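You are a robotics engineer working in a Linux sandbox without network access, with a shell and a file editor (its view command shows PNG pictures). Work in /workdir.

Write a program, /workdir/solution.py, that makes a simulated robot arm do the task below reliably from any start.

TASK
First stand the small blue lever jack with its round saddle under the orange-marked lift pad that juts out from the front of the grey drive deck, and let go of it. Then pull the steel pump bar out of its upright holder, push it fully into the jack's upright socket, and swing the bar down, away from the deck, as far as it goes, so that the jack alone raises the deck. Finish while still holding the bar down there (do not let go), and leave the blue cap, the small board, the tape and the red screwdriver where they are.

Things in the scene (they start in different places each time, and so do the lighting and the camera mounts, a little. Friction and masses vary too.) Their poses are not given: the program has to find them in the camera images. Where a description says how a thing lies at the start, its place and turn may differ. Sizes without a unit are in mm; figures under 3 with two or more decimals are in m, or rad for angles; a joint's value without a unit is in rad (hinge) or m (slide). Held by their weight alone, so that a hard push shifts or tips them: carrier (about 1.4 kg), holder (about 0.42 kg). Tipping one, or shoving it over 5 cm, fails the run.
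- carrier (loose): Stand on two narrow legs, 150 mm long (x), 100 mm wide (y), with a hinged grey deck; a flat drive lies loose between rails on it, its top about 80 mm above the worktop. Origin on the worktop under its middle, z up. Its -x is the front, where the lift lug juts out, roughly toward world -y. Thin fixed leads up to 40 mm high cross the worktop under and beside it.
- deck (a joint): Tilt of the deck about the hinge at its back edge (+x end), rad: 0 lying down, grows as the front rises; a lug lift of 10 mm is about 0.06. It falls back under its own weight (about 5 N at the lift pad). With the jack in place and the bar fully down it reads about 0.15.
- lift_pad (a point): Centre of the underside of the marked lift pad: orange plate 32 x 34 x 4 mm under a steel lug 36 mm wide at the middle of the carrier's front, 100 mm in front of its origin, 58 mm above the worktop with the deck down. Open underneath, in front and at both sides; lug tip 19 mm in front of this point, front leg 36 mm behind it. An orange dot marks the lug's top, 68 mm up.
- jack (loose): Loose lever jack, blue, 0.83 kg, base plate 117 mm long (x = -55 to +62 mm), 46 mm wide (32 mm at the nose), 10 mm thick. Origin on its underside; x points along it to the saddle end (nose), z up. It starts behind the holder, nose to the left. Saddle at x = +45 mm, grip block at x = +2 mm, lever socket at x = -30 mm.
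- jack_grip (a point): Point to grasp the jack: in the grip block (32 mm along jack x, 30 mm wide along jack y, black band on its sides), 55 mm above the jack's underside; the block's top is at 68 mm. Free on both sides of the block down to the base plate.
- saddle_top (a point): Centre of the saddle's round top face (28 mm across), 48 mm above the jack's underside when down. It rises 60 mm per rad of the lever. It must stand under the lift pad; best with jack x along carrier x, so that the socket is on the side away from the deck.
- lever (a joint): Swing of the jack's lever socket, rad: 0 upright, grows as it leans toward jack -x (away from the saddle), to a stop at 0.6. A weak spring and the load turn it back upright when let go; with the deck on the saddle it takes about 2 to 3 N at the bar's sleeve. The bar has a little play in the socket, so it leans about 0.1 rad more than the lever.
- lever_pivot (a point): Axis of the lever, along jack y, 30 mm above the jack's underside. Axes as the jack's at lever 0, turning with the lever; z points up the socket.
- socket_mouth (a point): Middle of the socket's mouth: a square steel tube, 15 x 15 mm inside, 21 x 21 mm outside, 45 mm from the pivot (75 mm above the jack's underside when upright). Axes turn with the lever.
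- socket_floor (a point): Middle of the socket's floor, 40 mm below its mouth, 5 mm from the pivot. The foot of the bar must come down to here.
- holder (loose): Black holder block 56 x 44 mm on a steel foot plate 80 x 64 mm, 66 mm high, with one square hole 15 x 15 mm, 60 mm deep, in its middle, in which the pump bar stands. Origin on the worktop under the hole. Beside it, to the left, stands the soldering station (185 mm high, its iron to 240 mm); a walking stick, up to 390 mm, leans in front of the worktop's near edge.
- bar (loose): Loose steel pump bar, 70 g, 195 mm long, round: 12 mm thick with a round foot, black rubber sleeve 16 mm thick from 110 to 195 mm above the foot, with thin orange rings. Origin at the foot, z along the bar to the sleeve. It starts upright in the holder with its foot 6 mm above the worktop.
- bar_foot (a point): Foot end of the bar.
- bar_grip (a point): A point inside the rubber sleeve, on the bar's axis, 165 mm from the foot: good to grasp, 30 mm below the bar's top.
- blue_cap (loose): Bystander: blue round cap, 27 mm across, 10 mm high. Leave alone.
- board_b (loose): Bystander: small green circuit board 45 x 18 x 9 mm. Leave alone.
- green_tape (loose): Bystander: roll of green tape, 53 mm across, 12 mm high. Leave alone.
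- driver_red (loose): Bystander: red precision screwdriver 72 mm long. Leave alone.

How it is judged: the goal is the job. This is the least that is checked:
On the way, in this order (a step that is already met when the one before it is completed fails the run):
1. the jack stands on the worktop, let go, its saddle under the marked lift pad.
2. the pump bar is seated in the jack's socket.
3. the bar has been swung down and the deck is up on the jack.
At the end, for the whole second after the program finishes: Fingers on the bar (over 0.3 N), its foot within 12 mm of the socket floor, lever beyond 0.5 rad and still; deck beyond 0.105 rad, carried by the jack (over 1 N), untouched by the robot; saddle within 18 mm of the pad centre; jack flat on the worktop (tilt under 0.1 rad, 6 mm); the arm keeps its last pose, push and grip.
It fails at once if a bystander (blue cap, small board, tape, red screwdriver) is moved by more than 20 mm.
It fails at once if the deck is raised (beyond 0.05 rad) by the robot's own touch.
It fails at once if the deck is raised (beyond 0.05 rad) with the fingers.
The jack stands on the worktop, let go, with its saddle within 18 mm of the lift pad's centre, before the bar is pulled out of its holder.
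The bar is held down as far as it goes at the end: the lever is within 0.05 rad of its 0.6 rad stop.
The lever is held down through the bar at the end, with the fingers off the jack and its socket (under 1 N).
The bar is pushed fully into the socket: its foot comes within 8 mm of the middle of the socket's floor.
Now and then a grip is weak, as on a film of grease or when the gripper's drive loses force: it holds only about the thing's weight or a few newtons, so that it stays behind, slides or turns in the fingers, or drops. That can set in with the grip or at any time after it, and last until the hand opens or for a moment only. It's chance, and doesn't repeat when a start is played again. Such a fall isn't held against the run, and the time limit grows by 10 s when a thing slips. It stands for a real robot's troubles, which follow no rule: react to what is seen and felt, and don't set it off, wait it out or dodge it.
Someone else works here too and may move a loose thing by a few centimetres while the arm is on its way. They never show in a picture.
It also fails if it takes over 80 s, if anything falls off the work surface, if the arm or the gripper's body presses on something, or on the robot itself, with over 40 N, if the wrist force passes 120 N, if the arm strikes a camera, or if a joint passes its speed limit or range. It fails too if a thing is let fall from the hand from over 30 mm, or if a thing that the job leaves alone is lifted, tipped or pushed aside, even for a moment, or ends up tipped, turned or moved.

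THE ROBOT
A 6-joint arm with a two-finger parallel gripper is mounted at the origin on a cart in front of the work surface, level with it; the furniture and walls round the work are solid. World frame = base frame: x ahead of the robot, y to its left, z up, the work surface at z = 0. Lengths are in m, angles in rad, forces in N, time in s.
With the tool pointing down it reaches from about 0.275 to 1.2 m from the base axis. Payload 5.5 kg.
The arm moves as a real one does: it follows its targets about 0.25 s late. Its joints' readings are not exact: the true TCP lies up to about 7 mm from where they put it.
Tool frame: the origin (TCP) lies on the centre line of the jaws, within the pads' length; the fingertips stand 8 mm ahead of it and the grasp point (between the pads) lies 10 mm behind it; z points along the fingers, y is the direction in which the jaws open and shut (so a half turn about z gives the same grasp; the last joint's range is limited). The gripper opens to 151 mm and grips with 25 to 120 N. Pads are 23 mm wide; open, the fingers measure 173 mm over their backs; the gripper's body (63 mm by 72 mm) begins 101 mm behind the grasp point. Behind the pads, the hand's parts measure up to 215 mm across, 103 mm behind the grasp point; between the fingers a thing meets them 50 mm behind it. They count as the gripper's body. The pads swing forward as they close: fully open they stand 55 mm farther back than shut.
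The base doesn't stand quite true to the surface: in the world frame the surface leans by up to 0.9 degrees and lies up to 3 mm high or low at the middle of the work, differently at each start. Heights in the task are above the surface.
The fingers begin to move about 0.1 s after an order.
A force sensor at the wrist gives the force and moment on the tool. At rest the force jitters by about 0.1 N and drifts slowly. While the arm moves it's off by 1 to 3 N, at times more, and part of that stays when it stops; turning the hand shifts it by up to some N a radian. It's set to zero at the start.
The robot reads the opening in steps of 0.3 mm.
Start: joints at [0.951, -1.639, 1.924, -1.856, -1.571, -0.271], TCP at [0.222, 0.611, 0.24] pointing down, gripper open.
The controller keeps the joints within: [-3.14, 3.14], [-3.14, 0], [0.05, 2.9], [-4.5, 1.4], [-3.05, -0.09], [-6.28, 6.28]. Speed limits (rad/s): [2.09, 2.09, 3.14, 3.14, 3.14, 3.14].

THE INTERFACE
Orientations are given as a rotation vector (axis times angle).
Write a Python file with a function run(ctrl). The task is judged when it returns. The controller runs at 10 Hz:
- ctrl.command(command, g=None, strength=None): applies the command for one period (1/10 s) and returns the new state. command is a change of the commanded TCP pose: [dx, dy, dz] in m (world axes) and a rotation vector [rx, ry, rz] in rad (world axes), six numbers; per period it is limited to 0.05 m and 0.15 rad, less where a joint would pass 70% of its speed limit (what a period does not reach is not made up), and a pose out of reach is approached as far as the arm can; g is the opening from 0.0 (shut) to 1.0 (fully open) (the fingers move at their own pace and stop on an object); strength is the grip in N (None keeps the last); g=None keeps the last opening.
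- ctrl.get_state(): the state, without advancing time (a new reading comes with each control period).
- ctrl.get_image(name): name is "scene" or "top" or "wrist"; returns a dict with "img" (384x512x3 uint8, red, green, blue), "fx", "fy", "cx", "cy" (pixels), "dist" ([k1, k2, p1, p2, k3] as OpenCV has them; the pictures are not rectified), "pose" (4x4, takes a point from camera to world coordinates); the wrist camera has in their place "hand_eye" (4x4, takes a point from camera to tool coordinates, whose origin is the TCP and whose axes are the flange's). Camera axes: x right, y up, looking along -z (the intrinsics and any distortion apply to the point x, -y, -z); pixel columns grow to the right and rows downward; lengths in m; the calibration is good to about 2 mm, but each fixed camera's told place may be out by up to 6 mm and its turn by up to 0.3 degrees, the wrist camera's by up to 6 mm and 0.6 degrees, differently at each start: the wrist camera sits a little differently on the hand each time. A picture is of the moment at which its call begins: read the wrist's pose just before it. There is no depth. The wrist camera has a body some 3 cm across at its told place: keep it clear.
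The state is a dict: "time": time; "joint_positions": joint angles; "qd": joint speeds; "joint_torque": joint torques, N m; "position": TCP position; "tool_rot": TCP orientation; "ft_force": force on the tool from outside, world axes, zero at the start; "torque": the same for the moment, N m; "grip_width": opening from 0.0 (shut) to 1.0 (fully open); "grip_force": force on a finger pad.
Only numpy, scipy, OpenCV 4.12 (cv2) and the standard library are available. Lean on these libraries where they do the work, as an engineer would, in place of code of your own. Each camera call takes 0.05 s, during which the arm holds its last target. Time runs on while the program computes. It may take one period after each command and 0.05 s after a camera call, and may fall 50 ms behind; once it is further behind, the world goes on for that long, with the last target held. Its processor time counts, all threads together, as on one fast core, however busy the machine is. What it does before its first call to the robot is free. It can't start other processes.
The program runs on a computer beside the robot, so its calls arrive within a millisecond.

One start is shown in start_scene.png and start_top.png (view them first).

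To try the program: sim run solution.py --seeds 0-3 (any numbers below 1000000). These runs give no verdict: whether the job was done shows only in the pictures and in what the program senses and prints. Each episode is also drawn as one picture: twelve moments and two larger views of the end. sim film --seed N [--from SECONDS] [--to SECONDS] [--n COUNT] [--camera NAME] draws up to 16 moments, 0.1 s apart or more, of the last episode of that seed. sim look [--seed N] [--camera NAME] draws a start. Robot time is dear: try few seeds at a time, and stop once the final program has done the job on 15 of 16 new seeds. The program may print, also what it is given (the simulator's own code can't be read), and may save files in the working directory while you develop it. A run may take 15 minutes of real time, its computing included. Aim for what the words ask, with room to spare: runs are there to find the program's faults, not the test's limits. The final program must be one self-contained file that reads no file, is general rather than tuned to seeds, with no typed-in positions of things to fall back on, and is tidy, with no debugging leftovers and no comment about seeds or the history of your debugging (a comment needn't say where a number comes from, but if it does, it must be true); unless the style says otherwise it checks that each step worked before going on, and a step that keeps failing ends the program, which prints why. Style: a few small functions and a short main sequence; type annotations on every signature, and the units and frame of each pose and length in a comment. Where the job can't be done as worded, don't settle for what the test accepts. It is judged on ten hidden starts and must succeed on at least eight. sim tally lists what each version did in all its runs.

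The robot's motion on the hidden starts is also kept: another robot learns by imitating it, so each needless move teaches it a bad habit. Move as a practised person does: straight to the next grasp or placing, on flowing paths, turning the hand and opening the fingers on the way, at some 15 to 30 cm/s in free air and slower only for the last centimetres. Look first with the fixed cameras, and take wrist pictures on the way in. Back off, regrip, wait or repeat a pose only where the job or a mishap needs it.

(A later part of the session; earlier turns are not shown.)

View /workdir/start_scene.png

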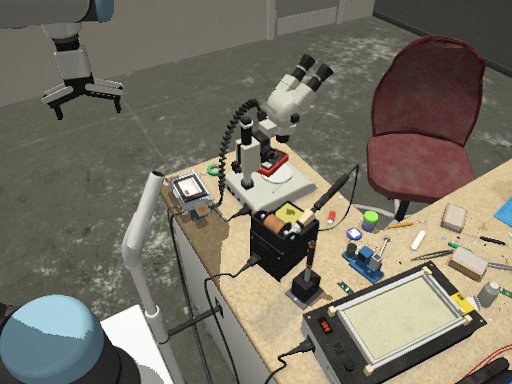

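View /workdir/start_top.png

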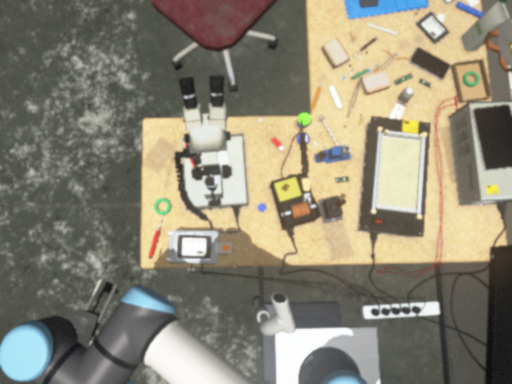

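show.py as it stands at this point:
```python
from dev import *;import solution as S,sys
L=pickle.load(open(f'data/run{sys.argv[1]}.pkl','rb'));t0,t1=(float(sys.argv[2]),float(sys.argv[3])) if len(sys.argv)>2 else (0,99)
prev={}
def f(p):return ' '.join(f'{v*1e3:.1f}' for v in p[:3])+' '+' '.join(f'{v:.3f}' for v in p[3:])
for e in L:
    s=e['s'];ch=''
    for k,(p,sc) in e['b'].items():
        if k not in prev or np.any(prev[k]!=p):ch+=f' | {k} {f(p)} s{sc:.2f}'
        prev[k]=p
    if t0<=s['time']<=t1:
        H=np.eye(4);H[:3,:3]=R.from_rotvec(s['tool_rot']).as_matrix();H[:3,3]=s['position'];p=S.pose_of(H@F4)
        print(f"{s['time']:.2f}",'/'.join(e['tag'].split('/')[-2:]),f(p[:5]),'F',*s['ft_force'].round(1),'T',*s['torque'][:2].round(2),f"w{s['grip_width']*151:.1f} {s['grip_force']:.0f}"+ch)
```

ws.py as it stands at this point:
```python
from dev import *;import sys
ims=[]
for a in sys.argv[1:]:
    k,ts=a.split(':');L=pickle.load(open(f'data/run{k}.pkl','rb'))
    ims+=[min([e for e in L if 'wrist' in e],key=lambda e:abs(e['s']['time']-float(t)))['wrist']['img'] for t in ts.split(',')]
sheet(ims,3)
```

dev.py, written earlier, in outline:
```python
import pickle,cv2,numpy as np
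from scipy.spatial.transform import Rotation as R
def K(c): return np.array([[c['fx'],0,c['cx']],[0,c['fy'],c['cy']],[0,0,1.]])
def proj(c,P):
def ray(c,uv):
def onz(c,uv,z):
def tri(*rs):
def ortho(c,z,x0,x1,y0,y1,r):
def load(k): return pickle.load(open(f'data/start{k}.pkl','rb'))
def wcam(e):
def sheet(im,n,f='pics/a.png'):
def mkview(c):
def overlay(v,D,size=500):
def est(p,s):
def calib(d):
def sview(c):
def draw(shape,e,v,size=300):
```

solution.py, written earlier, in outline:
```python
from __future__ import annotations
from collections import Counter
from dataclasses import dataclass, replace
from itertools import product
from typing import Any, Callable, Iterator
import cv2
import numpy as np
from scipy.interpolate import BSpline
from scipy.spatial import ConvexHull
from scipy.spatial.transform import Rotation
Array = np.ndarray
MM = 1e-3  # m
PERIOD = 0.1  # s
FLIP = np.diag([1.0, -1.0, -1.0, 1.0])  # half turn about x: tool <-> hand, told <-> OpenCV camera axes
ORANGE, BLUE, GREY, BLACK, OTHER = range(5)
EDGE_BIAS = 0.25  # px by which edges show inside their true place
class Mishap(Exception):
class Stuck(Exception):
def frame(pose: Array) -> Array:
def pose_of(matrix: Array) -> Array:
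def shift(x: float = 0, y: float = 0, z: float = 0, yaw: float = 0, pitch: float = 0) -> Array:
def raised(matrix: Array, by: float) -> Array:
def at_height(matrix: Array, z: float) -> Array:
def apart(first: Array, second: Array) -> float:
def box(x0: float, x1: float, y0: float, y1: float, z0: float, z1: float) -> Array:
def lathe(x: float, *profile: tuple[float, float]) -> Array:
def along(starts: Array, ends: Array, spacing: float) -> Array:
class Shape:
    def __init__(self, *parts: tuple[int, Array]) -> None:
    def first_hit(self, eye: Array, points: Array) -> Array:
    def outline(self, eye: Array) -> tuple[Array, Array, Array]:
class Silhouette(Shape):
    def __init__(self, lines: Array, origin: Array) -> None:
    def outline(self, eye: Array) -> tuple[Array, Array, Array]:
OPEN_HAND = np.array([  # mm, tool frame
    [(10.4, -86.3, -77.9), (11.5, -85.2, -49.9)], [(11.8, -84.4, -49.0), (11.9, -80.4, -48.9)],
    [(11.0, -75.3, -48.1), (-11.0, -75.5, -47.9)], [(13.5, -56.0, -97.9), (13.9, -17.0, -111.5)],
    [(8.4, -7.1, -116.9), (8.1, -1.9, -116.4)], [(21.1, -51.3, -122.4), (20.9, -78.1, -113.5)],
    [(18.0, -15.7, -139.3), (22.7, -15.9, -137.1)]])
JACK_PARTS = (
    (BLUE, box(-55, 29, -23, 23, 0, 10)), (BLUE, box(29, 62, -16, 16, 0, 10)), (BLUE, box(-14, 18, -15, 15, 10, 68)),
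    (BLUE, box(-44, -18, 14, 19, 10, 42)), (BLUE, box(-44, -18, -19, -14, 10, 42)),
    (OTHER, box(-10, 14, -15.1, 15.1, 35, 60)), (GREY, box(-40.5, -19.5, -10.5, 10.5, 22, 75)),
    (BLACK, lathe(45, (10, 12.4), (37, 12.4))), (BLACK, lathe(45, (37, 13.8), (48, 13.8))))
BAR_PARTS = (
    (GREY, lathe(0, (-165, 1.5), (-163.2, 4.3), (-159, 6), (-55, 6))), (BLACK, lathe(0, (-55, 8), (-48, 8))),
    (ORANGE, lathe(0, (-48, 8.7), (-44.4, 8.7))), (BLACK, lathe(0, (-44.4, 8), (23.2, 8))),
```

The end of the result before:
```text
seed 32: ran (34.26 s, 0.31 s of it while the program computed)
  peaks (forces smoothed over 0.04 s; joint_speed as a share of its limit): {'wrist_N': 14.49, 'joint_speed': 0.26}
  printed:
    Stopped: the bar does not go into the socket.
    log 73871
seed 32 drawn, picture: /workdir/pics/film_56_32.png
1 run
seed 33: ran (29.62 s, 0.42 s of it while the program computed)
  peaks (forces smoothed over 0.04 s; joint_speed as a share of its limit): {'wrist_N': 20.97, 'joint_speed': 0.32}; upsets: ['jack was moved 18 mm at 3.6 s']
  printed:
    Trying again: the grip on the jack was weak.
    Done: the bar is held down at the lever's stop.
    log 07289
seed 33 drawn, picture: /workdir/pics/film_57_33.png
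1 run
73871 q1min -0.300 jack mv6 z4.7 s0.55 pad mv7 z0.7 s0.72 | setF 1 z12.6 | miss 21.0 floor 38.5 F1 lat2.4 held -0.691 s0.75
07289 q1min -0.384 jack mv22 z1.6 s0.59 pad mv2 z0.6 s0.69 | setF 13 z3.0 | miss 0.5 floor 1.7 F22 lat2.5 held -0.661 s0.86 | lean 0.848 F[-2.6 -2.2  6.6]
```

```bash
cd /workdir && python3 show.py 73871 7.5 13.5| cut -c1-250; python3 show.py 73871 17.5 24| cut -c1-250; python3 show.py 07289 5 9| cut -c1-200;python3 show.py 07289 26.5 30| cut -c1-200; python3 ws.py 73871:8.2,8.6,9,9.4,9.8,10.2,10.6,11,11.6,12.2,19,23
```

View /workdir/pics/a.png

```text
7.58 set_jack/glide 517.8 115.5 317.9 1.567 0.026 F 1.1 -1.4 -10.4 T 0.07 -0.11 w27.4 56
7.67 set_jack/glide 499.9 130.3 315.8 1.558 0.030 F 1.0 -2.6 -9.0 T 0.02 -0.23 w27.4 56
7.83 set_jack/glide 472.1 153.1 310.3 1.544 0.037 F 1.1 0.4 -7.4 T 0.18 -0.09 w27.4 56
7.92 set_jack/glide 454.8 167.4 304.8 1.535 0.043 F 1.2 -0.5 -8.0 T 0.15 -0.17 w27.4 56
8.07 set_jack/glide 429.2 188.5 291.2 1.522 0.055 F -1.1 1.4 -8.1 T 0.4 0.05 w27.4 56
8.18 set_jack/glide 415.4 200.1 278.5 1.515 0.065 F -1.3 0.6 -7.2 T 0.54 0.09 w27.4 56
8.32 set_jack/glide 400.0 212.9 251.1 1.508 0.085 F -2.3 1.1 -8.2 T 0.74 0.36 w27.4 56 | pad 399.0 309.6 -4.5 1.509 0.000 0.000 s0.88
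8.43 set_jack/glide 396.6 217.7 230.6 1.507 0.098 F -2.1 2.2 -5.6 T 0.66 0.33 w29.9 3
8.57 set_jack/glide 395.2 221.2 198.4 1.508 0.119 F -0.5 -0.1 -0.4 T 0.41 -0.01 w29.9 0 | pad 400.6 308.5 -3.9 1.505 -0.000 0.000 s0.90
8.72 set_jack/glide 395.1 222.3 172.6 1.507 0.134 F -0.3 0.3 0.2 T 0.44 -0.05 w29.9 0 | pad 401.0 308.1 -3.6 1.507 -0.000 0.000 s0.92
8.88 set_jack/glide 395.5 222.5 152.3 1.507 0.146 F 0.3 -1.0 -0.0 T 0.47 -0.06 w29.9 0 | pad 401.4 307.9 -3.1 1.508 -0.000 0.000 s0.86
9.03 set_jack/glide 395.8 222.5 137.4 1.508 0.154 F -0.2 -0.2 0.0 T 0.48 -0.05 w29.9 0 | pad 401.6 307.8 -2.0 1.508 0.000 -0.000 s0.89
9.18 set_jack/glide 396.0 222.5 126.5 1.508 0.159 F 0.2 -0.1 -0.6 T 0.5 -0.06 w29.9 0 | pad 401.7 307.7 -0.6 1.507 0.001 -0.001 s0.91
9.32 set_jack/glide 396.2 222.6 118.5 1.508 0.162 F -0.0 -0.5 0.6 T 0.5 -0.06 w29.9 0 | pad 401.8 307.7 0.5 1.506 0.001 -0.002 s0.90
9.47 set_jack/glide 396.3 222.8 111.1 1.507 0.163 F -0.4 -0.2 -0.4 T 0.5 -0.06 w29.9 0 | pad 401.7 307.8 1.6 1.506 0.001 -0.002 s0.81
9.62 set_jack/glide 396.3 223.0 104.3 1.507 0.163 F -1.1 0.0 0.1 T 0.49 -0.06 w29.9 0 | pad 401.7 308.0 2.6 1.506 0.001 -0.002 s0.76
9.78 set_jack/glide 396.3 223.4 97.1 1.507 0.163 F -0.3 -0.6 0.3 T 0.48 -0.06 w29.9 0 | pad 401.8 308.1 3.0 1.506 0.002 -0.003 s0.80
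9.93 set_jack/glide 396.3 225.1 89.9 1.507 0.156 F -0.7 0.4 0.2 T 0.48 -0.06 w29.9 0 | pad 401.8 308.2 3.4 1.506 0.001 -0.003 s0.75
10.07 set_jack/glide 396.6 229.5 84.9 1.507 0.139 F -0.4 -0.0 0.5 T 0.42 -0.05 w29.9 0 | pad 401.9 308.3 3.5 1.506 0.001 -0.003 s0.76
10.28 set_jack/glide 397.1 236.8 81.5 1.506 0.110 F -0.4 -0.6 0.4 T 0.34 -0.05 w29.9 0 | pad 402.0 308.1 3.0 1.506 0.002 -0.003 s0.72
10.43 set_jack/glide 397.5 242.4 79.7 1.506 0.086 F 0.1 -0.0 0.2 T 0.27 -0.05 w29.9 0 | pad 401.9 307.6 1.9 1.505 0.002 -0.003 s0.74
10.57 set_jack/glide 397.9 248.3 77.5 1.506 0.059 F 1.0 -0.3 -0.5 T 0.17 -0.04 w29.9 0 | pad 401.9 307.6 1.5 1.505 0.001 -0.003 s0.78
10.72 set_jack/glide 398.3 254.2 75.0 1.506 0.030 F 0.3 -0.5 0.1 T 0.08 -0.03 w29.9 0 | pad 402.0 307.6 1.1 1.504 -0.001 -0.003 s0.73
10.88 set_jack/arrive 398.6 258.4 72.5 1.505 0.008 F 0.1 -1.0 -0.0 T 0.02 -0.03 w29.9 0 | pad 401.9 307.5 0.7 1.504 -0.003 -0.004 s0.72
10.97 set_jack/arrive 398.7 259.9 71.5 1.505 0.001 F -0.0 -0.3 -0.1 T -0.01 -0.03 w29.9 0
11.07 set_jack/feel_down 398.7 260.7 71.0 1.505 -0.003 F 0.4 -0.3 -0.1 T -0.02 -0.02 w29.9 0
11.18 stand_jack/let_go 398.8 261.1 71.0 1.505 -0.005 F 0.1 -0.7 0.2 T -0.02 -0.03 w29.9 0 | jack 398.8 260.7 12.6 1.504 0.004 0.000 s0.00
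11.28 stand_jack/let_go 398.8 261.3 71.2 1.505 -0.006 F -0.3 -0.7 0.3 T -0.03 -0.03 w44.1 0
11.38 stand_jack/let_go 398.8 261.4 71.3 1.505 -0.006 F -0.2 -0.5 0.4 T -0.02 -0.03 w59.2 0
11.53 reach_bar/glide 398.8 261.4 71.7 1.505 -0.007 F 0.1 -0.4 -0.7 T -0.02 -0.03 w60.1 0 | pad 401.8 307.2 0.9 1.503 -0.003 -0.004 s0.74 | bar 510.6 -49.6 183.6 1.504 0.000 0.000 s0.00
11.62 reach_bar/glide 398.6 261.4 74.6 1.505 -0.006 F -0.3 -0.3 -1.0 T -0.04 -0.02 w50.0 0
11.72 reach_bar/glide 398.7 261.4 82.3 1.505 -0.006 F 0.8 0.6 -2.2 T -0.05 -0.02 w50.0 0
11.82 reach_bar/glide 399.0 261.5 95.9 1.505 -0.003 F -0.7 -0.9 -1.3 T -0.06 -0.02 w50.0 0
11.93 reach_bar/glide 399.5 261.6 115.5 1.505 0.002 F -1.8 -1.7 -1.5 T -0.04 -0.03 w50.0 0
12.03 reach_bar/glide 400.0 261.7 139.7 1.505 0.013 F -0.6 -0.3 -1.3 T -0.0 -0.04 w50.0 0
12.12 reach_bar/glide 400.5 261.7 166.7 1.505 0.031 F -0.2 -0.2 1.2 T 0.07 -0.03 w50.0 0
12.22 reach_bar/glide 401.2 260.3 194.3 1.505 0.057 F -1.6 -0.6 0.3 T 0.26 0.04 w50.0 0
12.32 reach_bar/glide 404.0 254.1 220.1 1.505 0.095 F -0.4 -1.3 1.5 T 0.42 0.05 w50.0 0
12.43 reach_bar/glide 409.6 241.7 241.0 1.505 0.143 F 0.2 1.0 2.0 T 0.55 0.04 w50.0 0
12.53 reach_bar/glide 417.8 224.1 256.1 1.504 0.196 F -1.1 -1.3 2.1 T 0.66 0.0 w50.0 0
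12.62 reach_bar/glide 427.8 203.1 266.1 1.504 0.252 F -1.1 1.2 0.3 T 0.81 -0.04 w50.0 0
12.72 reach_bar/glide 439.1 180.2 272.1 1.504 0.307 F -0.8 1.7 -0.5 T 0.96 -0.06 w50.0 0
12.82 reach_bar/glide 450.8 156.1 275.3 1.504 0.362 F -0.2 1.4 -0.8 T 1.12 -0.08 w50.0 0
12.93 reach_bar/glide 462.9 131.3 276.4 1.504 0.416 F 0.3 1.4 0.8 T 1.26 -0.09 w50.0 0
13.03 reach_bar/glide 474.8 106.1 276.0 1.503 0.468 F -1.5 -0.6 0.9 T 1.42 -0.11 w50.0 0
13.12 reach_bar/glide 486.4 80.8 273.8 1.503 0.518 F -0.5 -0.7 0.6 T 1.53 -0.13 w50.0 0
13.28 reach_bar/glide 500.4 46.7 267.7 1.504 0.581 F 1.2 0.1 -0.8 T 1.68 -0.16 w50.0 0
13.38 reach_bar/glide 506.9 27.9 261.2 1.504 0.609 F 1.6 -0.9 0.9 T 1.72 -0.19 w50.0 0
17.62 carry_bar/glide 396.4 202.3 278.5 1.506 0.675 F -0.2 -0.9 0.1 T 2.18 -0.14 w12.3 82 | held 2.0 -0.3 9.3 0.001 -0.690 0.001 s0.86
17.77 carry_bar/glide 396.2 212.7 278.1 1.504 0.682 F -0.2 0.4 -0.2 T 2.18 -0.14 w12.3 82 | held 2.3 -0.3 9.4 0.001 -0.689 0.001 s0.86
17.88 carry_bar/glide 396.2 217.3 276.7 1.503 0.685 F -0.9 0.2 -0.6 T 2.2 -0.13 w12.3 82
18.02 carry_bar/glide 396.1 221.0 272.1 1.503 0.688 F -0.0 -0.4 -0.6 T 2.19 -0.13 w12.3 82 | held 2.4 -0.3 9.4 0.001 -0.689 0.001 s0.84
18.12 carry_bar/glide 396.1 222.0 268.2 1.502 0.689 F -0.2 0.4 -0.6 T 2.18 -0.14 w12.3 82
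18.27 carry_bar/glide 396.0 222.6 261.5 1.502 0.689 F -0.3 -0.1 -0.9 T 2.21 -0.15 w12.3 82 | held 2.5 -0.3 9.4 0.001 -0.689 0.001 s0.87
18.38 insert_bar/arrive 395.9 222.7 258.5 1.502 0.689 F -0.4 -0.4 -1.1 T 2.21 -0.14 w12.3 82
18.48 insert_bar/feel_down 396.0 222.8 256.6 1.502 0.689 F 0.1 -0.3 -0.6 T 2.17 -0.14 w12.3 82
18.57 insert_bar/feel_down 396.0 222.8 254.7 1.502 0.689 F -0.3 -0.5 -0.4 T 2.17 -0.14 w12.3 82
18.68 insert_bar/feel_down 396.0 222.8 252.3 1.502 0.689 F 0.2 -0.0 -0.8 T 2.17 -0.15 w12.3 82
18.77 insert_bar/feel_down 396.0 222.8 249.6 1.502 0.689 F 0.3 -0.7 -0.3 T 2.17 -0.15 w12.3 82
18.88 insert_bar/feel_down 396.0 222.8 246.9 1.502 0.689 F 0.4 -0.6 -0.4 T 2.18 -0.14 w12.3 82
18.98 insert_bar/feel_down 396.0 222.8 244.1 1.502 0.689 F 0.1 -0.1 -1.1 T 2.15 -0.14 w12.3 82
19.07 insert_bar/feel_down 396.1 222.9 240.2 1.502 0.689 F -0.5 -0.3 -0.5 T 2.15 -0.14 w12.3 82
19.18 insert_bar/feel_down 396.1 222.9 234.9 1.502 0.689 F 0.3 -0.2 -0.7 T 2.16 -0.14 w12.3 82
19.27 insert_bar/feel_down 396.1 222.9 228.7 1.502 0.689 F -1.1 0.3 0.8 T 1.97 0.08 w12.3 83
19.38 insert_bar/arrive 396.0 223.0 222.6 1.502 0.688 F -1.3 2.4 0.2 T 3.09 0.24 w12.3 83
19.48 insert_bar/arrive 395.9 223.0 218.4 1.502 0.689 F -0.9 2.2 -0.3 T 2.92 0.16 w12.3 83
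19.57 insert_bar/feel_down 395.9 222.9 216.0 1.502 0.689 F -0.6 2.0 -0.4 T 2.91 0.15 w12.3 83
19.68 insert_bar/feel_down 395.9 223.0 214.5 1.502 0.688 F -1.0 1.4 -0.3 T 2.89 0.14 w12.3 83
19.77 insert_bar/feel_down 396.0 223.0 213.1 1.502 0.688 F -1.6 1.5 -0.3 T 2.9 0.14 w12.3 83
19.88 insert_bar/feel_down 396.0 223.0 211.9 1.502 0.688 F -0.9 1.4 -0.2 T 2.9 0.13 w12.3 83
19.98 insert_bar/feel_down 396.0 223.0 210.7 1.502 0.688 F -0.4 1.9 0.2 T 2.91 0.13 w12.3 83
20.07 insert_bar/feel_down 396.0 223.0 209.5 1.502 0.688 F -0.9 1.9 0.0 T 2.92 0.13 w12.3 83
20.18 insert_bar/feel_down 395.9 223.0 208.3 1.502 0.688 F -0.9 1.8 0.1 T 2.91 0.14 w12.3 83
20.27 insert_bar/feel_down 396.0 223.0 207.1 1.502 0.688 F -1.0 2.1 0.3 T 2.91 0.14 w12.3 83
20.38 insert_bar/feel_down 396.0 223.0 205.9 1.502 0.688 F -1.2 1.5 0.4 T 2.92 0.14 w12.3 83
20.48 insert_bar/feel_down 396.0 223.0 204.7 1.502 0.688 F -1.3 1.6 0.2 T 2.91 0.13 w12.3 83
20.57 insert_bar/feel_down 396.0 223.0 203.5 1.502 0.688 F -1.1 1.3 0.3 T 2.92 0.14 w12.3 83
20.68 insert_bar/feel_down 395.9 223.0 202.3 1.502 0.688 F -0.8 1.8 0.3 T 2.92 0.15 w12.3 83
20.77 insert_bar/feel_down 396.0 223.0 201.1 1.502 0.688 F -1.4 1.9 0.2 T 2.92 0.14 w12.3 83
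20.93 insert_bar/glide 395.9 222.9 200.0 1.502 0.689 F -0.5 1.5 -1.6 T 3.16 -0.0 w12.3 83 | held 2.6 -0.2 9.6 0.001 -0.689 0.002 s0.80
21.07 insert_bar/glide 395.9 222.9 203.6 1.502 0.689 F -1.4 2.3 -1.5 T 3.17 0.15 w12.3 83 | jack 402.4 260.5 12.5 1.512 0.004 0.003 s0.18
21.23 insert_bar/glide 396.6 222.9 211.1 1.503 0.689 F -0.4 2.2 -1.1 T 3.19 0.06 w12.3 83 | jack 402.5 260.5 12.5 1.512 0.004 0.003 s0.18
21.38 insert_bar/glide 397.5 222.9 220.2 1.504 0.688 F -1.2 2.0 -1.7 T 3.18 0.03 w12.3 83 | jack 403.2 260.5 12.5 1.512 0.004 0.003 s0.18
21.52 insert_bar/glide 398.5 222.8 228.9 1.506 0.689 F 0.4 -0.2 -1.2 T 2.17 -0.13 w12.3 83 | jack 404.1 261.5 11.8 1.512 0.004 0.003 s0.17
21.68 insert_bar/glide 399.6 223.0 236.9 1.507 0.689 F 0.3 -0.1 -0.6 T 2.19 -0.12 w12.3 83 | jack 405.1 261.4 11.8 1.512 0.004 0.004 s0.12
21.82 insert_bar/glide 401.1 223.2 244.7 1.508 0.689 F -0.2 -0.3 -0.7 T 2.16 -0.11 w12.3 83 | jack 406.1 261.4 11.8 1.512 0.004 0.004 s0.08
21.98 insert_bar/arrive 402.6 223.3 250.2 1.509 0.689 F -0.4 -0.1 -0.6 T 2.14 -0.12 w12.3 83 | jack 406.9 261.4 11.8 1.512 0.004 0.004 s0.00
22.07 insert_bar/arrive 403.1 223.4 252.1 1.509 0.689 F -0.3 -0.4 -0.5 T 2.16 -0.12 w12.3 83
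22.18 insert_bar/feel_down 403.4 223.4 253.0 1.509 0.689 F -0.1 0.2 -0.4 T 2.15 -0.12 w12.3 83
22.27 insert_bar/feel_down 403.6 223.4 252.5 1.509 0.689 F -0.4 -0.1 -0.5 T 2.15 -0.11 w12.3 83
22.38 insert_bar/feel_down 403.6 223.4 250.9 1.509 0.689 F -0.2 0.1 -1.0 T 2.16 -0.11 w12.3 83
22.48 insert_bar/feel_down 403.7 223.4 248.6 1.509 0.689 F -0.0 -0.1 -0.1 T 2.18 -0.12 w12.3 83
22.57 insert_bar/feel_down 403.7 223.3 245.9 1.509 0.689 F -0.4 0.3 -0.6 T 2.19 -0.13 w12.3 83
22.68 insert_bar/feel_down 403.7 223.4 243.2 1.509 0.689 F -0.5 -0.6 -0.3 T 2.15 -0.12 w12.3 83
22.77 insert_bar/feel_down 403.7 223.4 239.3 1.509 0.689 F 0.3 -0.3 -0.1 T 2.15 -0.12 w12.3 83
22.88 insert_bar/feel_down 403.8 223.4 234.1 1.509 0.689 F 0.9 1.0 0.2 T 2.16 -0.12 w12.3 83
22.98 insert_bar/feel_down 403.8 223.4 228.0 1.509 0.689 F -0.5 1.1 0.6 T 2.44 -0.05 w12.3 83
23.07 insert_bar/arrive 403.7 223.5 221.9 1.509 0.688 F -0.9 2.4 -0.4 T 3.16 0.05 w12.3 84
23.18 insert_bar/arrive 403.7 223.5 217.6 1.510 0.688 F -0.6 2.3 -0.2 T 3.2 0.06 w12.3 84
23.27 insert_bar/feel_down 403.6 223.5 215.2 1.510 0.688 F -0.4 1.5 -0.1 T 3.0 0.04 w12.3 83
23.38 insert_bar/feel_down 403.7 223.5 213.7 1.509 0.688 F -0.2 1.8 0.3 T 2.95 0.03 w12.3 83
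23.48 insert_bar/feel_down 403.7 223.5 212.4 1.509 0.688 F -0.0 1.8 0.1 T 2.94 0.03 w12.3 83
23.57 insert_bar/feel_down 403.7 223.5 211.1 1.509 0.688 F -0.4 1.8 -0.6 T 2.94 0.03 w12.3 83
23.68 insert_bar/feel_down 403.7 223.5 209.9 1.509 0.688 F -0.4 1.6 -0.1 T 2.94 0.03 w12.3 83
23.77 insert_bar/feel_down 403.7 223.5 208.7 1.509 0.688 F -0.5 1.7 -0.2 T 2.94 0.03 w12.3 83
23.88 insert_bar/feel_down 403.7 223.5 207.5 1.509 0.688 F -0.5 2.0 0.1 T 2.94 0.03 w12.3 83
23.98 insert_bar/feel_down 403.7 223.5 206.3 1.509 0.688 F -0.1 1.5 -0.2 T 2.94 0.03 w12.3 83
5.03 pick_jack/close 677.4 -35.3 61.0 1.485 -0.000 F -0.2 -0.2 0.1 T -0.02 -0.0 w60.1 0
5.13 pick_jack/close 677.4 -35.3 60.1 1.485 -0.000 F -0.1 0.1 -0.2 T -0.03 -0.01 w45.8 0
5.23 pick_jack/close 677.5 -35.3 59.7 1.485 -0.000 F 10.6 0.2 8.1 T 0.03 -3.32 w29.9 5
5.33 pick_jack/close 678.1 -35.4 60.2 1.485 0.000 F -1.7 0.9 10.9 T 0.43 0.94 w27.4 57
5.48 set_jack/glide 677.9 -35.4 60.3 1.485 0.000 F 1.2 -0.1 0.5 T -0.01 -0.54 w27.4 56 | held -0.1 0.7 -58.8 -0.005 0.012 0.013 s0.51
5.58 set_jack/glide 676.6 -35.1 61.9 1.485 -0.000 F -0.6 0.1 -10.0 T -0.03 0.14 w27.1 56
5.73 set_jack/glide 676.7 -35.1 73.1 1.485 -0.000 F -0.4 0.2 -8.8 T -0.09 -0.03 w27.1 56
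5.83 set_jack/glide 676.7 -35.1 85.2 1.485 -0.001 F -1.2 0.6 -10.0 T -0.06 0.03 w27.1 56
5.98 set_jack/glide 677.6 -35.4 112.4 1.485 -0.000 F -0.8 -0.2 -1.9 T -0.0 -0.01 w29.9 1
6.13 stand_jack/set_jack 678.8 -35.7 139.8 1.485 0.000 F 0.2 -0.2 4.2 T -0.03 -0.02 w29.9 0 | held -2.2 0.2 -73.8 0.001 0.014 0.005 s0.51
6.23 set_jack/arrive 679.1 -35.8 137.6 1.485 0.001 F -0.1 0.1 -0.3 T -0.03 -0.03 w29.9 0
6.33 set_jack/arrive 677.9 -35.5 127.7 1.485 0.000 F -1.2 0.2 -1.2 T -0.02 0.01 w29.9 0
6.43 set_jack/arrive 677.5 -35.4 121.3 1.485 -0.000 F -0.8 -0.4 -0.9 T -0.02 -0.01 w29.9 0
6.53 set_jack/arrive 677.4 -35.3 117.9 1.485 -0.000 F -0.2 0.1 -0.1 T -0.02 -0.01 w29.9 0
6.63 set_jack/arrive 677.4 -35.3 116.3 1.485 -0.000 F 0.1 0.0 -0.4 T -0.02 -0.0 w29.9 0
6.73 set_jack/arrive 677.4 -35.3 115.5 1.485 -0.000 F -0.1 -0.0 -0.3 T -0.02 -0.0 w29.9 0
6.88 put_back/glide 677.5 -35.3 114.9 1.485 -0.000 F -0.2 0.1 -0.3 T -0.01 -0.01 w29.9 0 | held -3.8 0.3 -104.7 -0.004 0.062 0.008 s0.53
6.98 put_back/glide 677.5 -35.3 114.0 1.485 -0.000 F 0.2 -0.3 -0.8 T -0.02 -0.01 w29.9 0
7.08 put_back/arrive 677.4 -35.3 112.8 1.485 -0.000 F 0.1 -0.3 -0.5 T -0.02 -0.01 w29.9 0
7.18 put_back/arrive 677.4 -35.3 112.1 1.485 -0.000 F -0.3 -0.5 -0.2 T -0.02 -0.0 w29.9 0
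7.28 put_back/arrive 677.4 -35.3 111.7 1.485 -0.000 F -0.1 -0.4 -0.4 T -0.03 -0.01 w29.9 0
7.38 put_back/feel_down 677.4 -35.3 111.6 1.485 -0.000 F -0.4 -0.6 -0.5 T -0.02 -0.01 w29.9 0
7.48 stand_jack/let_go 677.4 -35.3 112.3 1.485 -0.000 F -0.5 -0.4 -0.6 T -0.02 -0.0 w29.9 0
7.58 stand_jack/let_go 677.5 -35.3 113.2 1.485 -0.000 F -0.0 -0.3 -0.2 T -0.02 0.0 w44.1 0
7.68 stand_jack/let_go 677.5 -35.3 113.7 1.485 -0.000 F -0.2 -0.6 -0.4 T -0.02 -0.01 w59.2 0
7.83 pick_jack/glide 677.5 -35.4 113.7 1.485 -0.000 F -0.1 -0.4 -0.2 T -0.02 -0.0 w60.1 0 | jack 677.3 -39.2 2.0 1.486 0.012 0.010 s0.56
7.98 pick_jack/glide 677.6 -35.7 109.5 1.485 0.000 F -0.4 -0.5 -0.3 T -0.01 0.0 w60.1 0 | jack 677.3 -39.4 2.0 1.486 0.012 0.010 s0.56
8.08 pick_jack/glide 677.7 -36.2 103.2 1.485 0.000 F -0.5 -1.0 0.5 T -0.03 -0.01 w60.1 0
8.23 pick_jack/glide 677.5 -37.1 91.9 1.486 -0.000 F -0.3 -0.1 -0.7 T -0.02 0.0 w60.1 0 | jack 677.4 -39.5 1.7 1.487 0.013 0.010 s0.56
8.33 pick_jack/glide 677.5 -37.7 85.1 1.486 -0.000 F -0.1 -0.1 0.5 T -0.02 -0.01 w60.1 0
8.48 pick_jack/glide 677.4 -38.5 74.9 1.486 -0.000 F 0.1 0.4 0.1 T -0.02 -0.01 w60.1 0 | jack 677.4 -39.7 1.6 1.487 0.014 0.010 s0.59
8.58 pick_jack/arrive 677.4 -39.0 69.5 1.487 -0.000 F -0.3 0.3 0.4 T -0.03 -0.01 w60.1 0
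8.68 pick_jack/arrive 677.3 -39.3 65.8 1.487 -0.000 F 0.8 -0.0 -0.4 T -0.03 -0.01 w60.1 0
8.78 pick_jack/arrive 677.3 -39.5 63.8 1.487 -0.000 F -0.0 -0.6 -0.5 T -0.03 -0.01 w60.1 0
8.88 pick_jack/close 677.4 -39.6 62.9 1.487 -0.000 F -0.2 -0.6 -0.4 T -0.03 -0.0 w60.1 0
8.98 pick_jack/close 677.4 -39.6 62.4 1.487 -0.000 F -0.1 -0.6 -0.6 T -0.03 -0.01 w45.8 0
26.53 swing/glide 392.9 139.7 175.4 1.490 0.089 F 0.7 -1.1 4.8 T -0.49 -0.27 w12.3 81
26.68 swing/glide 392.5 131.4 169.6 1.490 0.028 F -0.6 -2.7 3.8 T -0.89 0.16 w12.3 81 | held 1.6 -0.3 8.4 -0.000 -0.659 0.003 s0.73
26.78 raise_deck/swing 392.4 127.7 166.8 1.490 -0.001 F 0.0 -3.4 4.8 T -1.12 0.43 w12.3 81
26.88 raise_deck/swing 392.2 124.9 164.5 1.490 -0.023 F -0.8 -3.4 4.2 T -1.2 0.69 w12.3 81
26.98 raise_deck/swing 392.2 122.8 162.8 1.491 -0.041 F -1.3 -3.6 4.3 T -1.32 0.88 w12.3 81
27.08 raise_deck/swing 392.1 121.0 161.2 1.491 -0.055 F -2.3 -2.3 3.8 T -1.36 0.91 w12.3 81
27.18 raise_deck/swing 392.0 119.4 159.7 1.491 -0.069 F -1.7 -2.6 3.9 T -1.38 0.86 w12.3 81
27.28 raise_deck/swing 391.9 117.9 158.3 1.491 -0.081 F -2.1 -2.5 3.2 T -1.43 0.82 w12.3 81
27.38 raise_deck/swing 391.9 116.4 156.9 1.491 -0.094 F -1.9 -2.7 3.5 T -1.49 0.79 w12.3 81
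27.48 raise_deck/swing 391.8 115.0 155.5 1.491 -0.106 F -2.4 -2.9 4.1 T -1.54 0.76 w12.3 81
27.58 raise_deck/swing 391.7 113.6 154.1 1.491 -0.118 F -1.5 -3.0 4.2 T -1.58 0.71 w12.3 81
27.68 raise_deck/swing 391.6 112.2 152.7 1.491 -0.130 F -1.8 -3.4 4.1 T -1.63 0.68 w12.3 81
27.78 raise_deck/swing 391.5 110.8 151.2 1.491 -0.142 F -1.9 -2.8 4.2 T -1.49 0.76 w12.3 81
27.88 raise_deck/swing 391.4 109.5 149.8 1.491 -0.154 F -1.7 -2.4 4.7 T -1.27 0.83 w12.3 81
27.98 raise_deck/swing 391.3 108.2 148.3 1.491 -0.166 F -1.9 -2.0 4.9 T -1.02 0.86 w12.3 81
28.08 raise_deck/swing 391.2 106.9 146.9 1.491 -0.178 F -2.5 -1.1 6.0 T -0.84 0.88 w12.3 81
28.18 raise_deck/swing 391.2 105.7 145.5 1.491 -0.189 F -2.6 -2.2 6.6 T -0.95 0.94 w12.3 81
```

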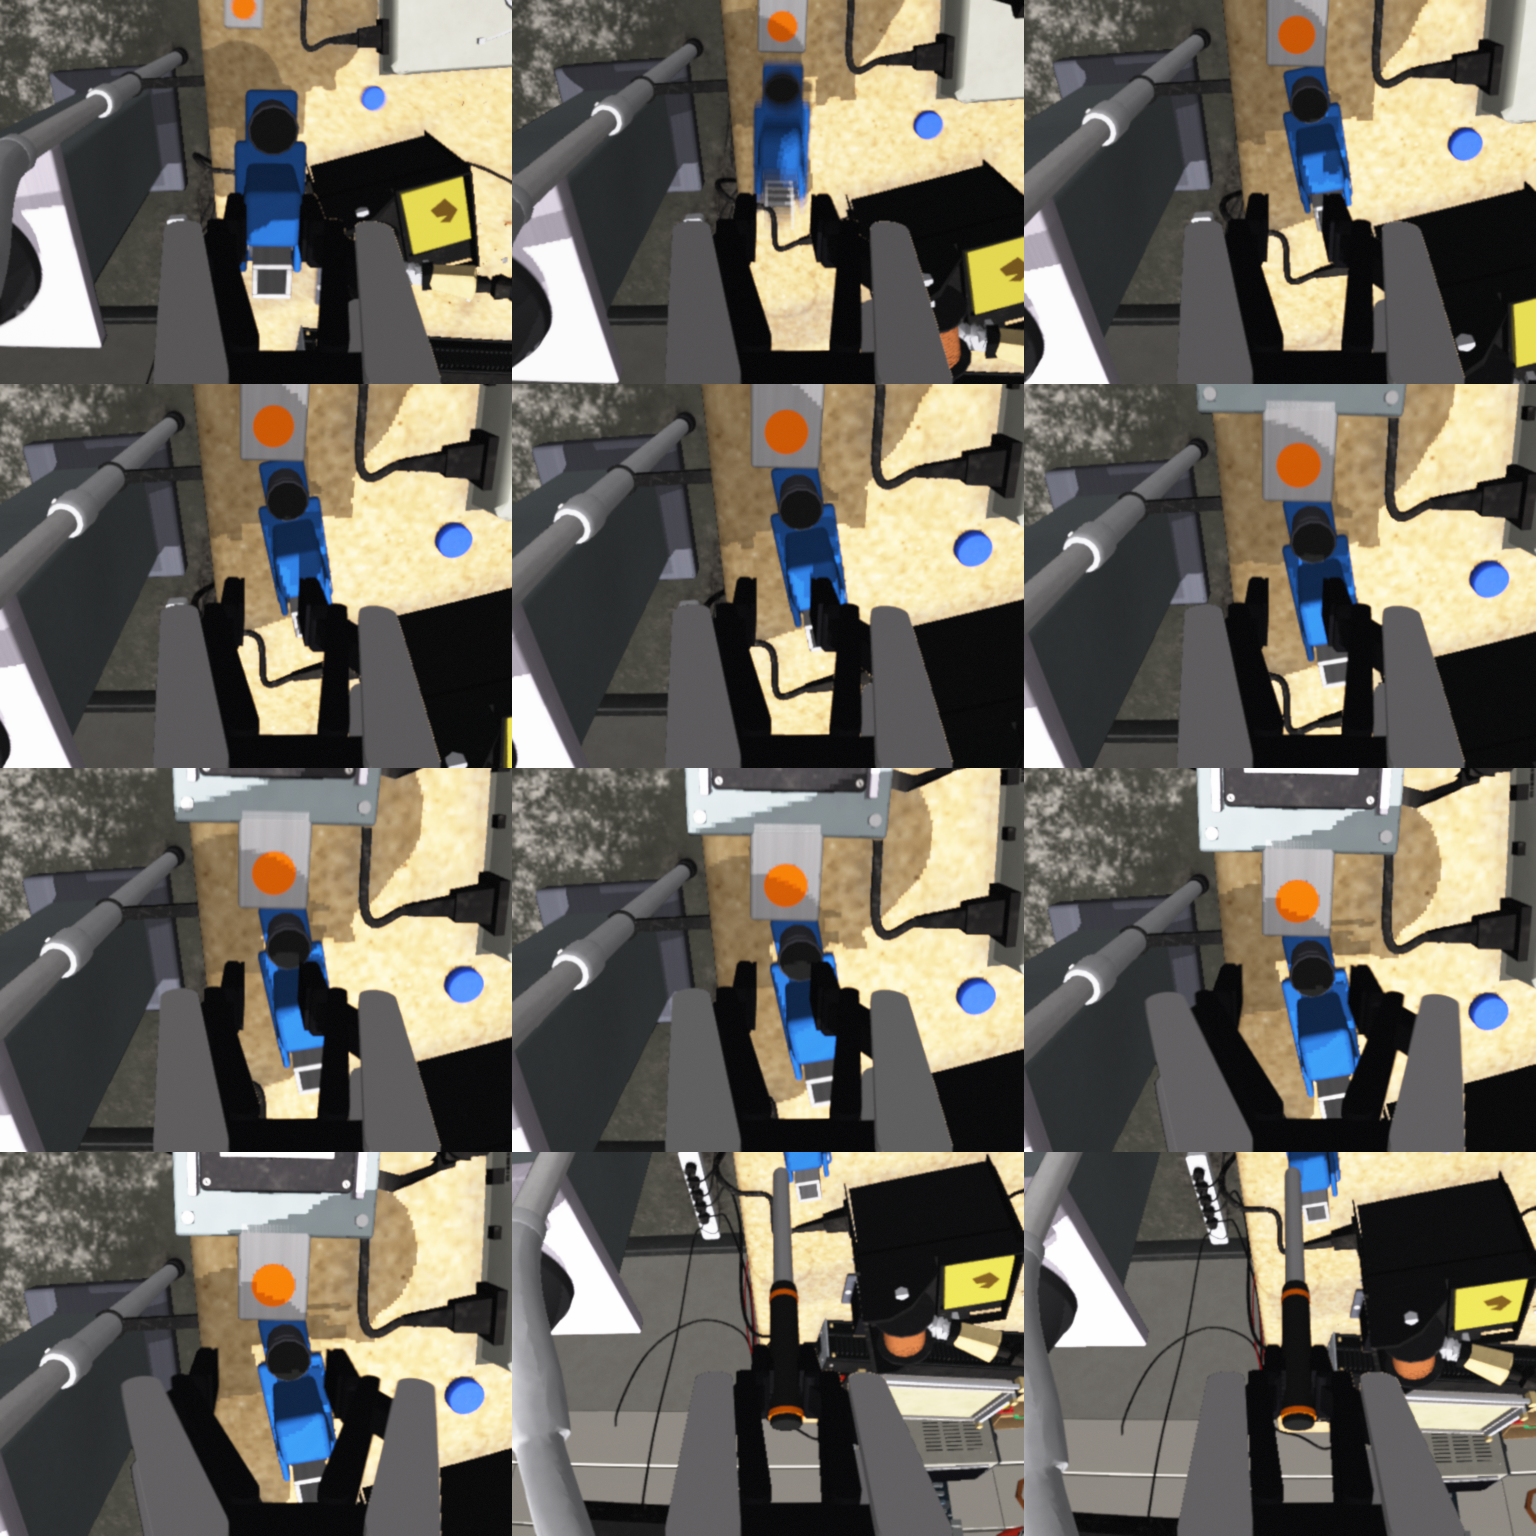

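```bash
cd /workdir && cat > t5.py <<'E'
from dev import *;import solution as S
def hand(e):
    H=np.eye(4);H[:3,:3]=R.from_rotvec(e['s']['tool_rot']).as_matrix();H[:3,3]=e['s']['position'];return H@F4
for k in '83401 08314 01088 65520 74989 88221 72318 64267 49581 88652 40643 39291 07289'.split():
    L=pickle.load(open(f'data/run{k}.pkl','rb'));E=[e for e in L if e['tag'].endswith('swing')]
    g=S.frame(E[0]['b']['held'][0]);yaw=E[0]['b']['jack'][0][3]
    print(k,' '.join(f"{-S.pose_of(hand(e)@g)[4]:.2f}:{e['s']['torque'][:2]@[np.sin(yaw),-np.cos(yaw)]:.2f}/{e['s']['ft_force'][2]:.1f}" for e in E[1:]))
print(sorted(set(round(e['s']['grip_force'],2) for e in L))[:10])
E
python3 t5.py
```

```text
83401 0.68:-0.09/-0.5 0.70:-0.16/0.8 0.72:-0.25/-0.5 0.73:-0.33/-0.3 0.74:-0.42/-0.5 0.75:-0.50/-0.0 0.77:-0.49/1.3 0.78:-0.31/1.5 0.79:-0.26/2.5
08314 0.68:-0.54/4.0 0.70:-0.61/4.1 0.72:-0.72/3.9 0.73:-0.85/4.0 0.74:-0.98/4.0 0.75:-1.05/4.4 0.77:-1.16/5.1 0.78:-0.97/4.5 0.79:-0.75/4.8 0.80:-0.58/5.9 0.81:-0.51/7.1 0.82:-0.62/6.8
01088 0.68:-0.32/1.8 0.70:-0.38/0.9 0.72:-0.45/0.7 0.73:-0.54/0.9 0.74:-0.64/1.1 0.75:-0.74/0.9 0.77:-0.72/0.9 0.78:-0.59/2.5 0.79:-0.45/3.2 0.80:-0.43/3.3
65520 0.68:-0.79/2.8 0.70:-0.98/3.5 0.71:-1.15/3.3 0.73:-1.29/3.3 0.74:-1.41/3.4 0.75:-1.47/3.5 0.76:-1.61/3.7 0.78:-1.45/4.9 0.79:-1.21/5.0 0.80:-1.03/4.8
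74989 0.68:-0.85/4.1 0.70:-1.01/4.2 0.72:-1.16/4.3 0.73:-1.25/4.3 0.74:-1.37/4.7 0.75:-1.49/5.1 0.77:-1.61/5.0 0.78:-1.72/5.2 0.79:-1.67/5.1 0.80:-1.50/4.5 0.81:-1.29/5.5 0.83:-1.03/6.3 0.84:-0.96/6.3
88221 0.68:-0.59/3.9 0.70:-0.67/4.0 0.72:-0.74/2.6 0.73:-0.84/3.6 0.74:-0.94/3.4 0.75:-0.97/3.5 0.77:-1.05/3.1 0.78:-0.93/5.0 0.79:-0.68/5.2 0.80:-0.64/5.9
72318 0.68:0.04/0.6 0.70:0.01/0.5 0.72:-0.06/0.4 0.73:-0.14/-0.2 0.74:-0.21/0.1 0.75:-0.29/0.6 0.77:-0.36/0.3 0.78:-0.19/1.1 0.79:-0.08/2.2 0.80:0.10/3.3 0.81:0.15/3.3
64267 0.68:-0.43/3.3 0.70:-0.50/2.7 0.72:-0.61/2.6 0.73:-0.70/3.1 0.74:-0.82/3.3 0.75:-0.92/3.0 0.77:-1.02/4.0 0.78:-1.12/3.3 0.79:-1.17/3.2 0.80:-0.89/4.3 0.81:-0.69/4.0 0.83:-0.56/5.7 0.84:-0.61/5.9
49581 0.68:-0.76/2.6 0.70:-0.84/2.5 0.72:-0.93/2.8 0.73:-1.02/2.5 0.74:-1.14/3.2 0.75:-1.24/2.2 0.77:-1.35/3.3 0.78:-1.46/2.5 0.79:-1.19/3.5 0.80:-1.03/4.8 0.81:-0.95/5.2
88652 0.68:-0.45/4.7 0.70:-0.53/3.9 0.72:-0.68/4.2 0.73:-0.79/5.2 0.74:-0.90/5.1 0.75:-0.94/5.0 0.77:-1.06/5.4 0.78:-0.84/5.7 0.79:-0.58/5.9 0.80:-0.36/6.9 0.81:-0.10/7.4 0.82:-0.22/8.5
40643 0.68:-0.88/3.6 0.70:-0.95/3.7 0.71:-1.04/4.1 0.73:-1.15/4.1 0.74:-1.25/3.8 0.75:-1.36/4.3 0.77:-1.46/4.8 0.78:-1.40/4.4 0.79:-1.16/5.8 0.80:-0.95/6.4 0.81:-0.80/6.0
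39291 0.68:-0.69/4.2 0.70:-0.80/3.1 0.72:-0.89/3.9 0.73:-0.95/4.2 0.74:-1.06/4.7 0.75:-1.16/4.3 0.77:-1.25/4.5 0.78:-1.37/4.3 0.79:-1.25/4.5 0.80:-1.02/5.8 0.81:-0.81/6.7 0.82:-0.69/6.6
07289 0.68:-1.25/4.2 0.70:-1.38/4.3 0.71:-1.43/3.8 0.73:-1.44/3.9 0.74:-1.48/3.2 0.75:-1.54/3.5 0.76:-1.59/4.1 0.78:-1.63/4.2 0.79:-1.68/4.1 0.80:-1.54/4.2 0.81:-1.33/4.7 0.83:-1.08/4.9 0.84:-0.91/6.0 0.85:-1.01/6.6
[0.0, 0.92, 5.23, 5.47, 55.7, 55.74, 56.18, 56.2, 56.29, 56.3]
```

```bash
cd /workdir && cat > t6.py <<'E'
from dev import *;import solution as S
def hand(e):
    H=np.eye(4);H[:3,:3]=R.from_rotvec(e['s']['tool_rot']).as_matrix();H[:3,3]=e['s']['position'];return H@F4
ims=[]
for k in '83401 08314 01088 65520 74989 88221 72318 64267 49581 88652 40643 39291 07289'.split():
    L=pickle.load(open(f'data/run{k}.pkl','rb'));m=S.wrist_mount(L[0]['wrist']);E=[e for e in L if 'carry_bar' in e['tag'] and 'wrist' in e]
    e=E[-1];v=S.View(e['wrist'],hand(e)@m);j=e['b']['jack'][0];o=k
    for d in((0,0),(.007,0),(0,-.007)):
        f=S.fit(S.PLACED_JACK,S.guess(j+np.r_[d,0,0,0,0],.005,.005,.001,.02,.003,.003),v,(12,6,3));o+=f' {((f.frame@S.SOCKET_FLOOR-S.frame(j)@S.SOCKET_FLOOR)[:3,3]*1e3).round(1)} {f.score:.2f}'
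    print(o);ims.append(e['wrist']['img'])
sheet(ims[:6],3)
E
python3 t6.py
```

View /workdir/pics/a.png

```text
83401 [-1.2  0.4  0.1] 0.55 [-1.1  0.4  0.1] 0.52 [-1.2  0.  -0.1] 0.55
08314 [0. 0. 0.] 0.00 [7. 0. 0.] 0.00 [ 0. -7.  0.] 0.00
01088 [-0.5  1.  -0. ] 0.91 [7. 0. 0.] 0.00 [-0.5  0.8 -0.2] 0.92
65520 [-0.3  1.6 -0. ] 0.81 [7. 0. 0.] 0.00 [-0.3  1.3 -0.2] 0.81
74989 [0. 0. 0.] 0.00 [7. 0. 0.] 0.00 [ 0. -7.  0.] 0.00
88221 [ 0.2  1.1 -0. ] 0.75 [7. 0. 0.] 0.00 [ 0. -7.  0.] 0.00
72318 [-0.7  1.5  0.1] 0.75 [-0.7  1.5  0.1] 0.74 [-0.7  1.2 -0.1] 0.73
64267 [-0.6 -0.   0. ] 0.90 [7. 0. 0.] 0.00 [-0.6 -0.2 -0.2] 0.91
49581 [0. 0. 0.] 0.00 [7. 0. 0.] 0.00 [ 0. -7.  0.] 0.00
88652 [0. 0. 0.] 0.00 [7. 0. 0.] 0.00 [ 0. -7.  0.] 0.00
40643 [-0.8  2.   0. ] 0.66 [-0.8  2.1  0. ] 0.66 [-0.9  1.1 -0.1] 0.57
39291 [0. 0. 0.] 0.00 [7. 0. 0.] 0.00 [ 0. -7.  0.] 0.00
07289 [0. 0. 0.] 0.00 [7. 0. 0.] 0.00 [ 0. -7.  0.] 0.00
```

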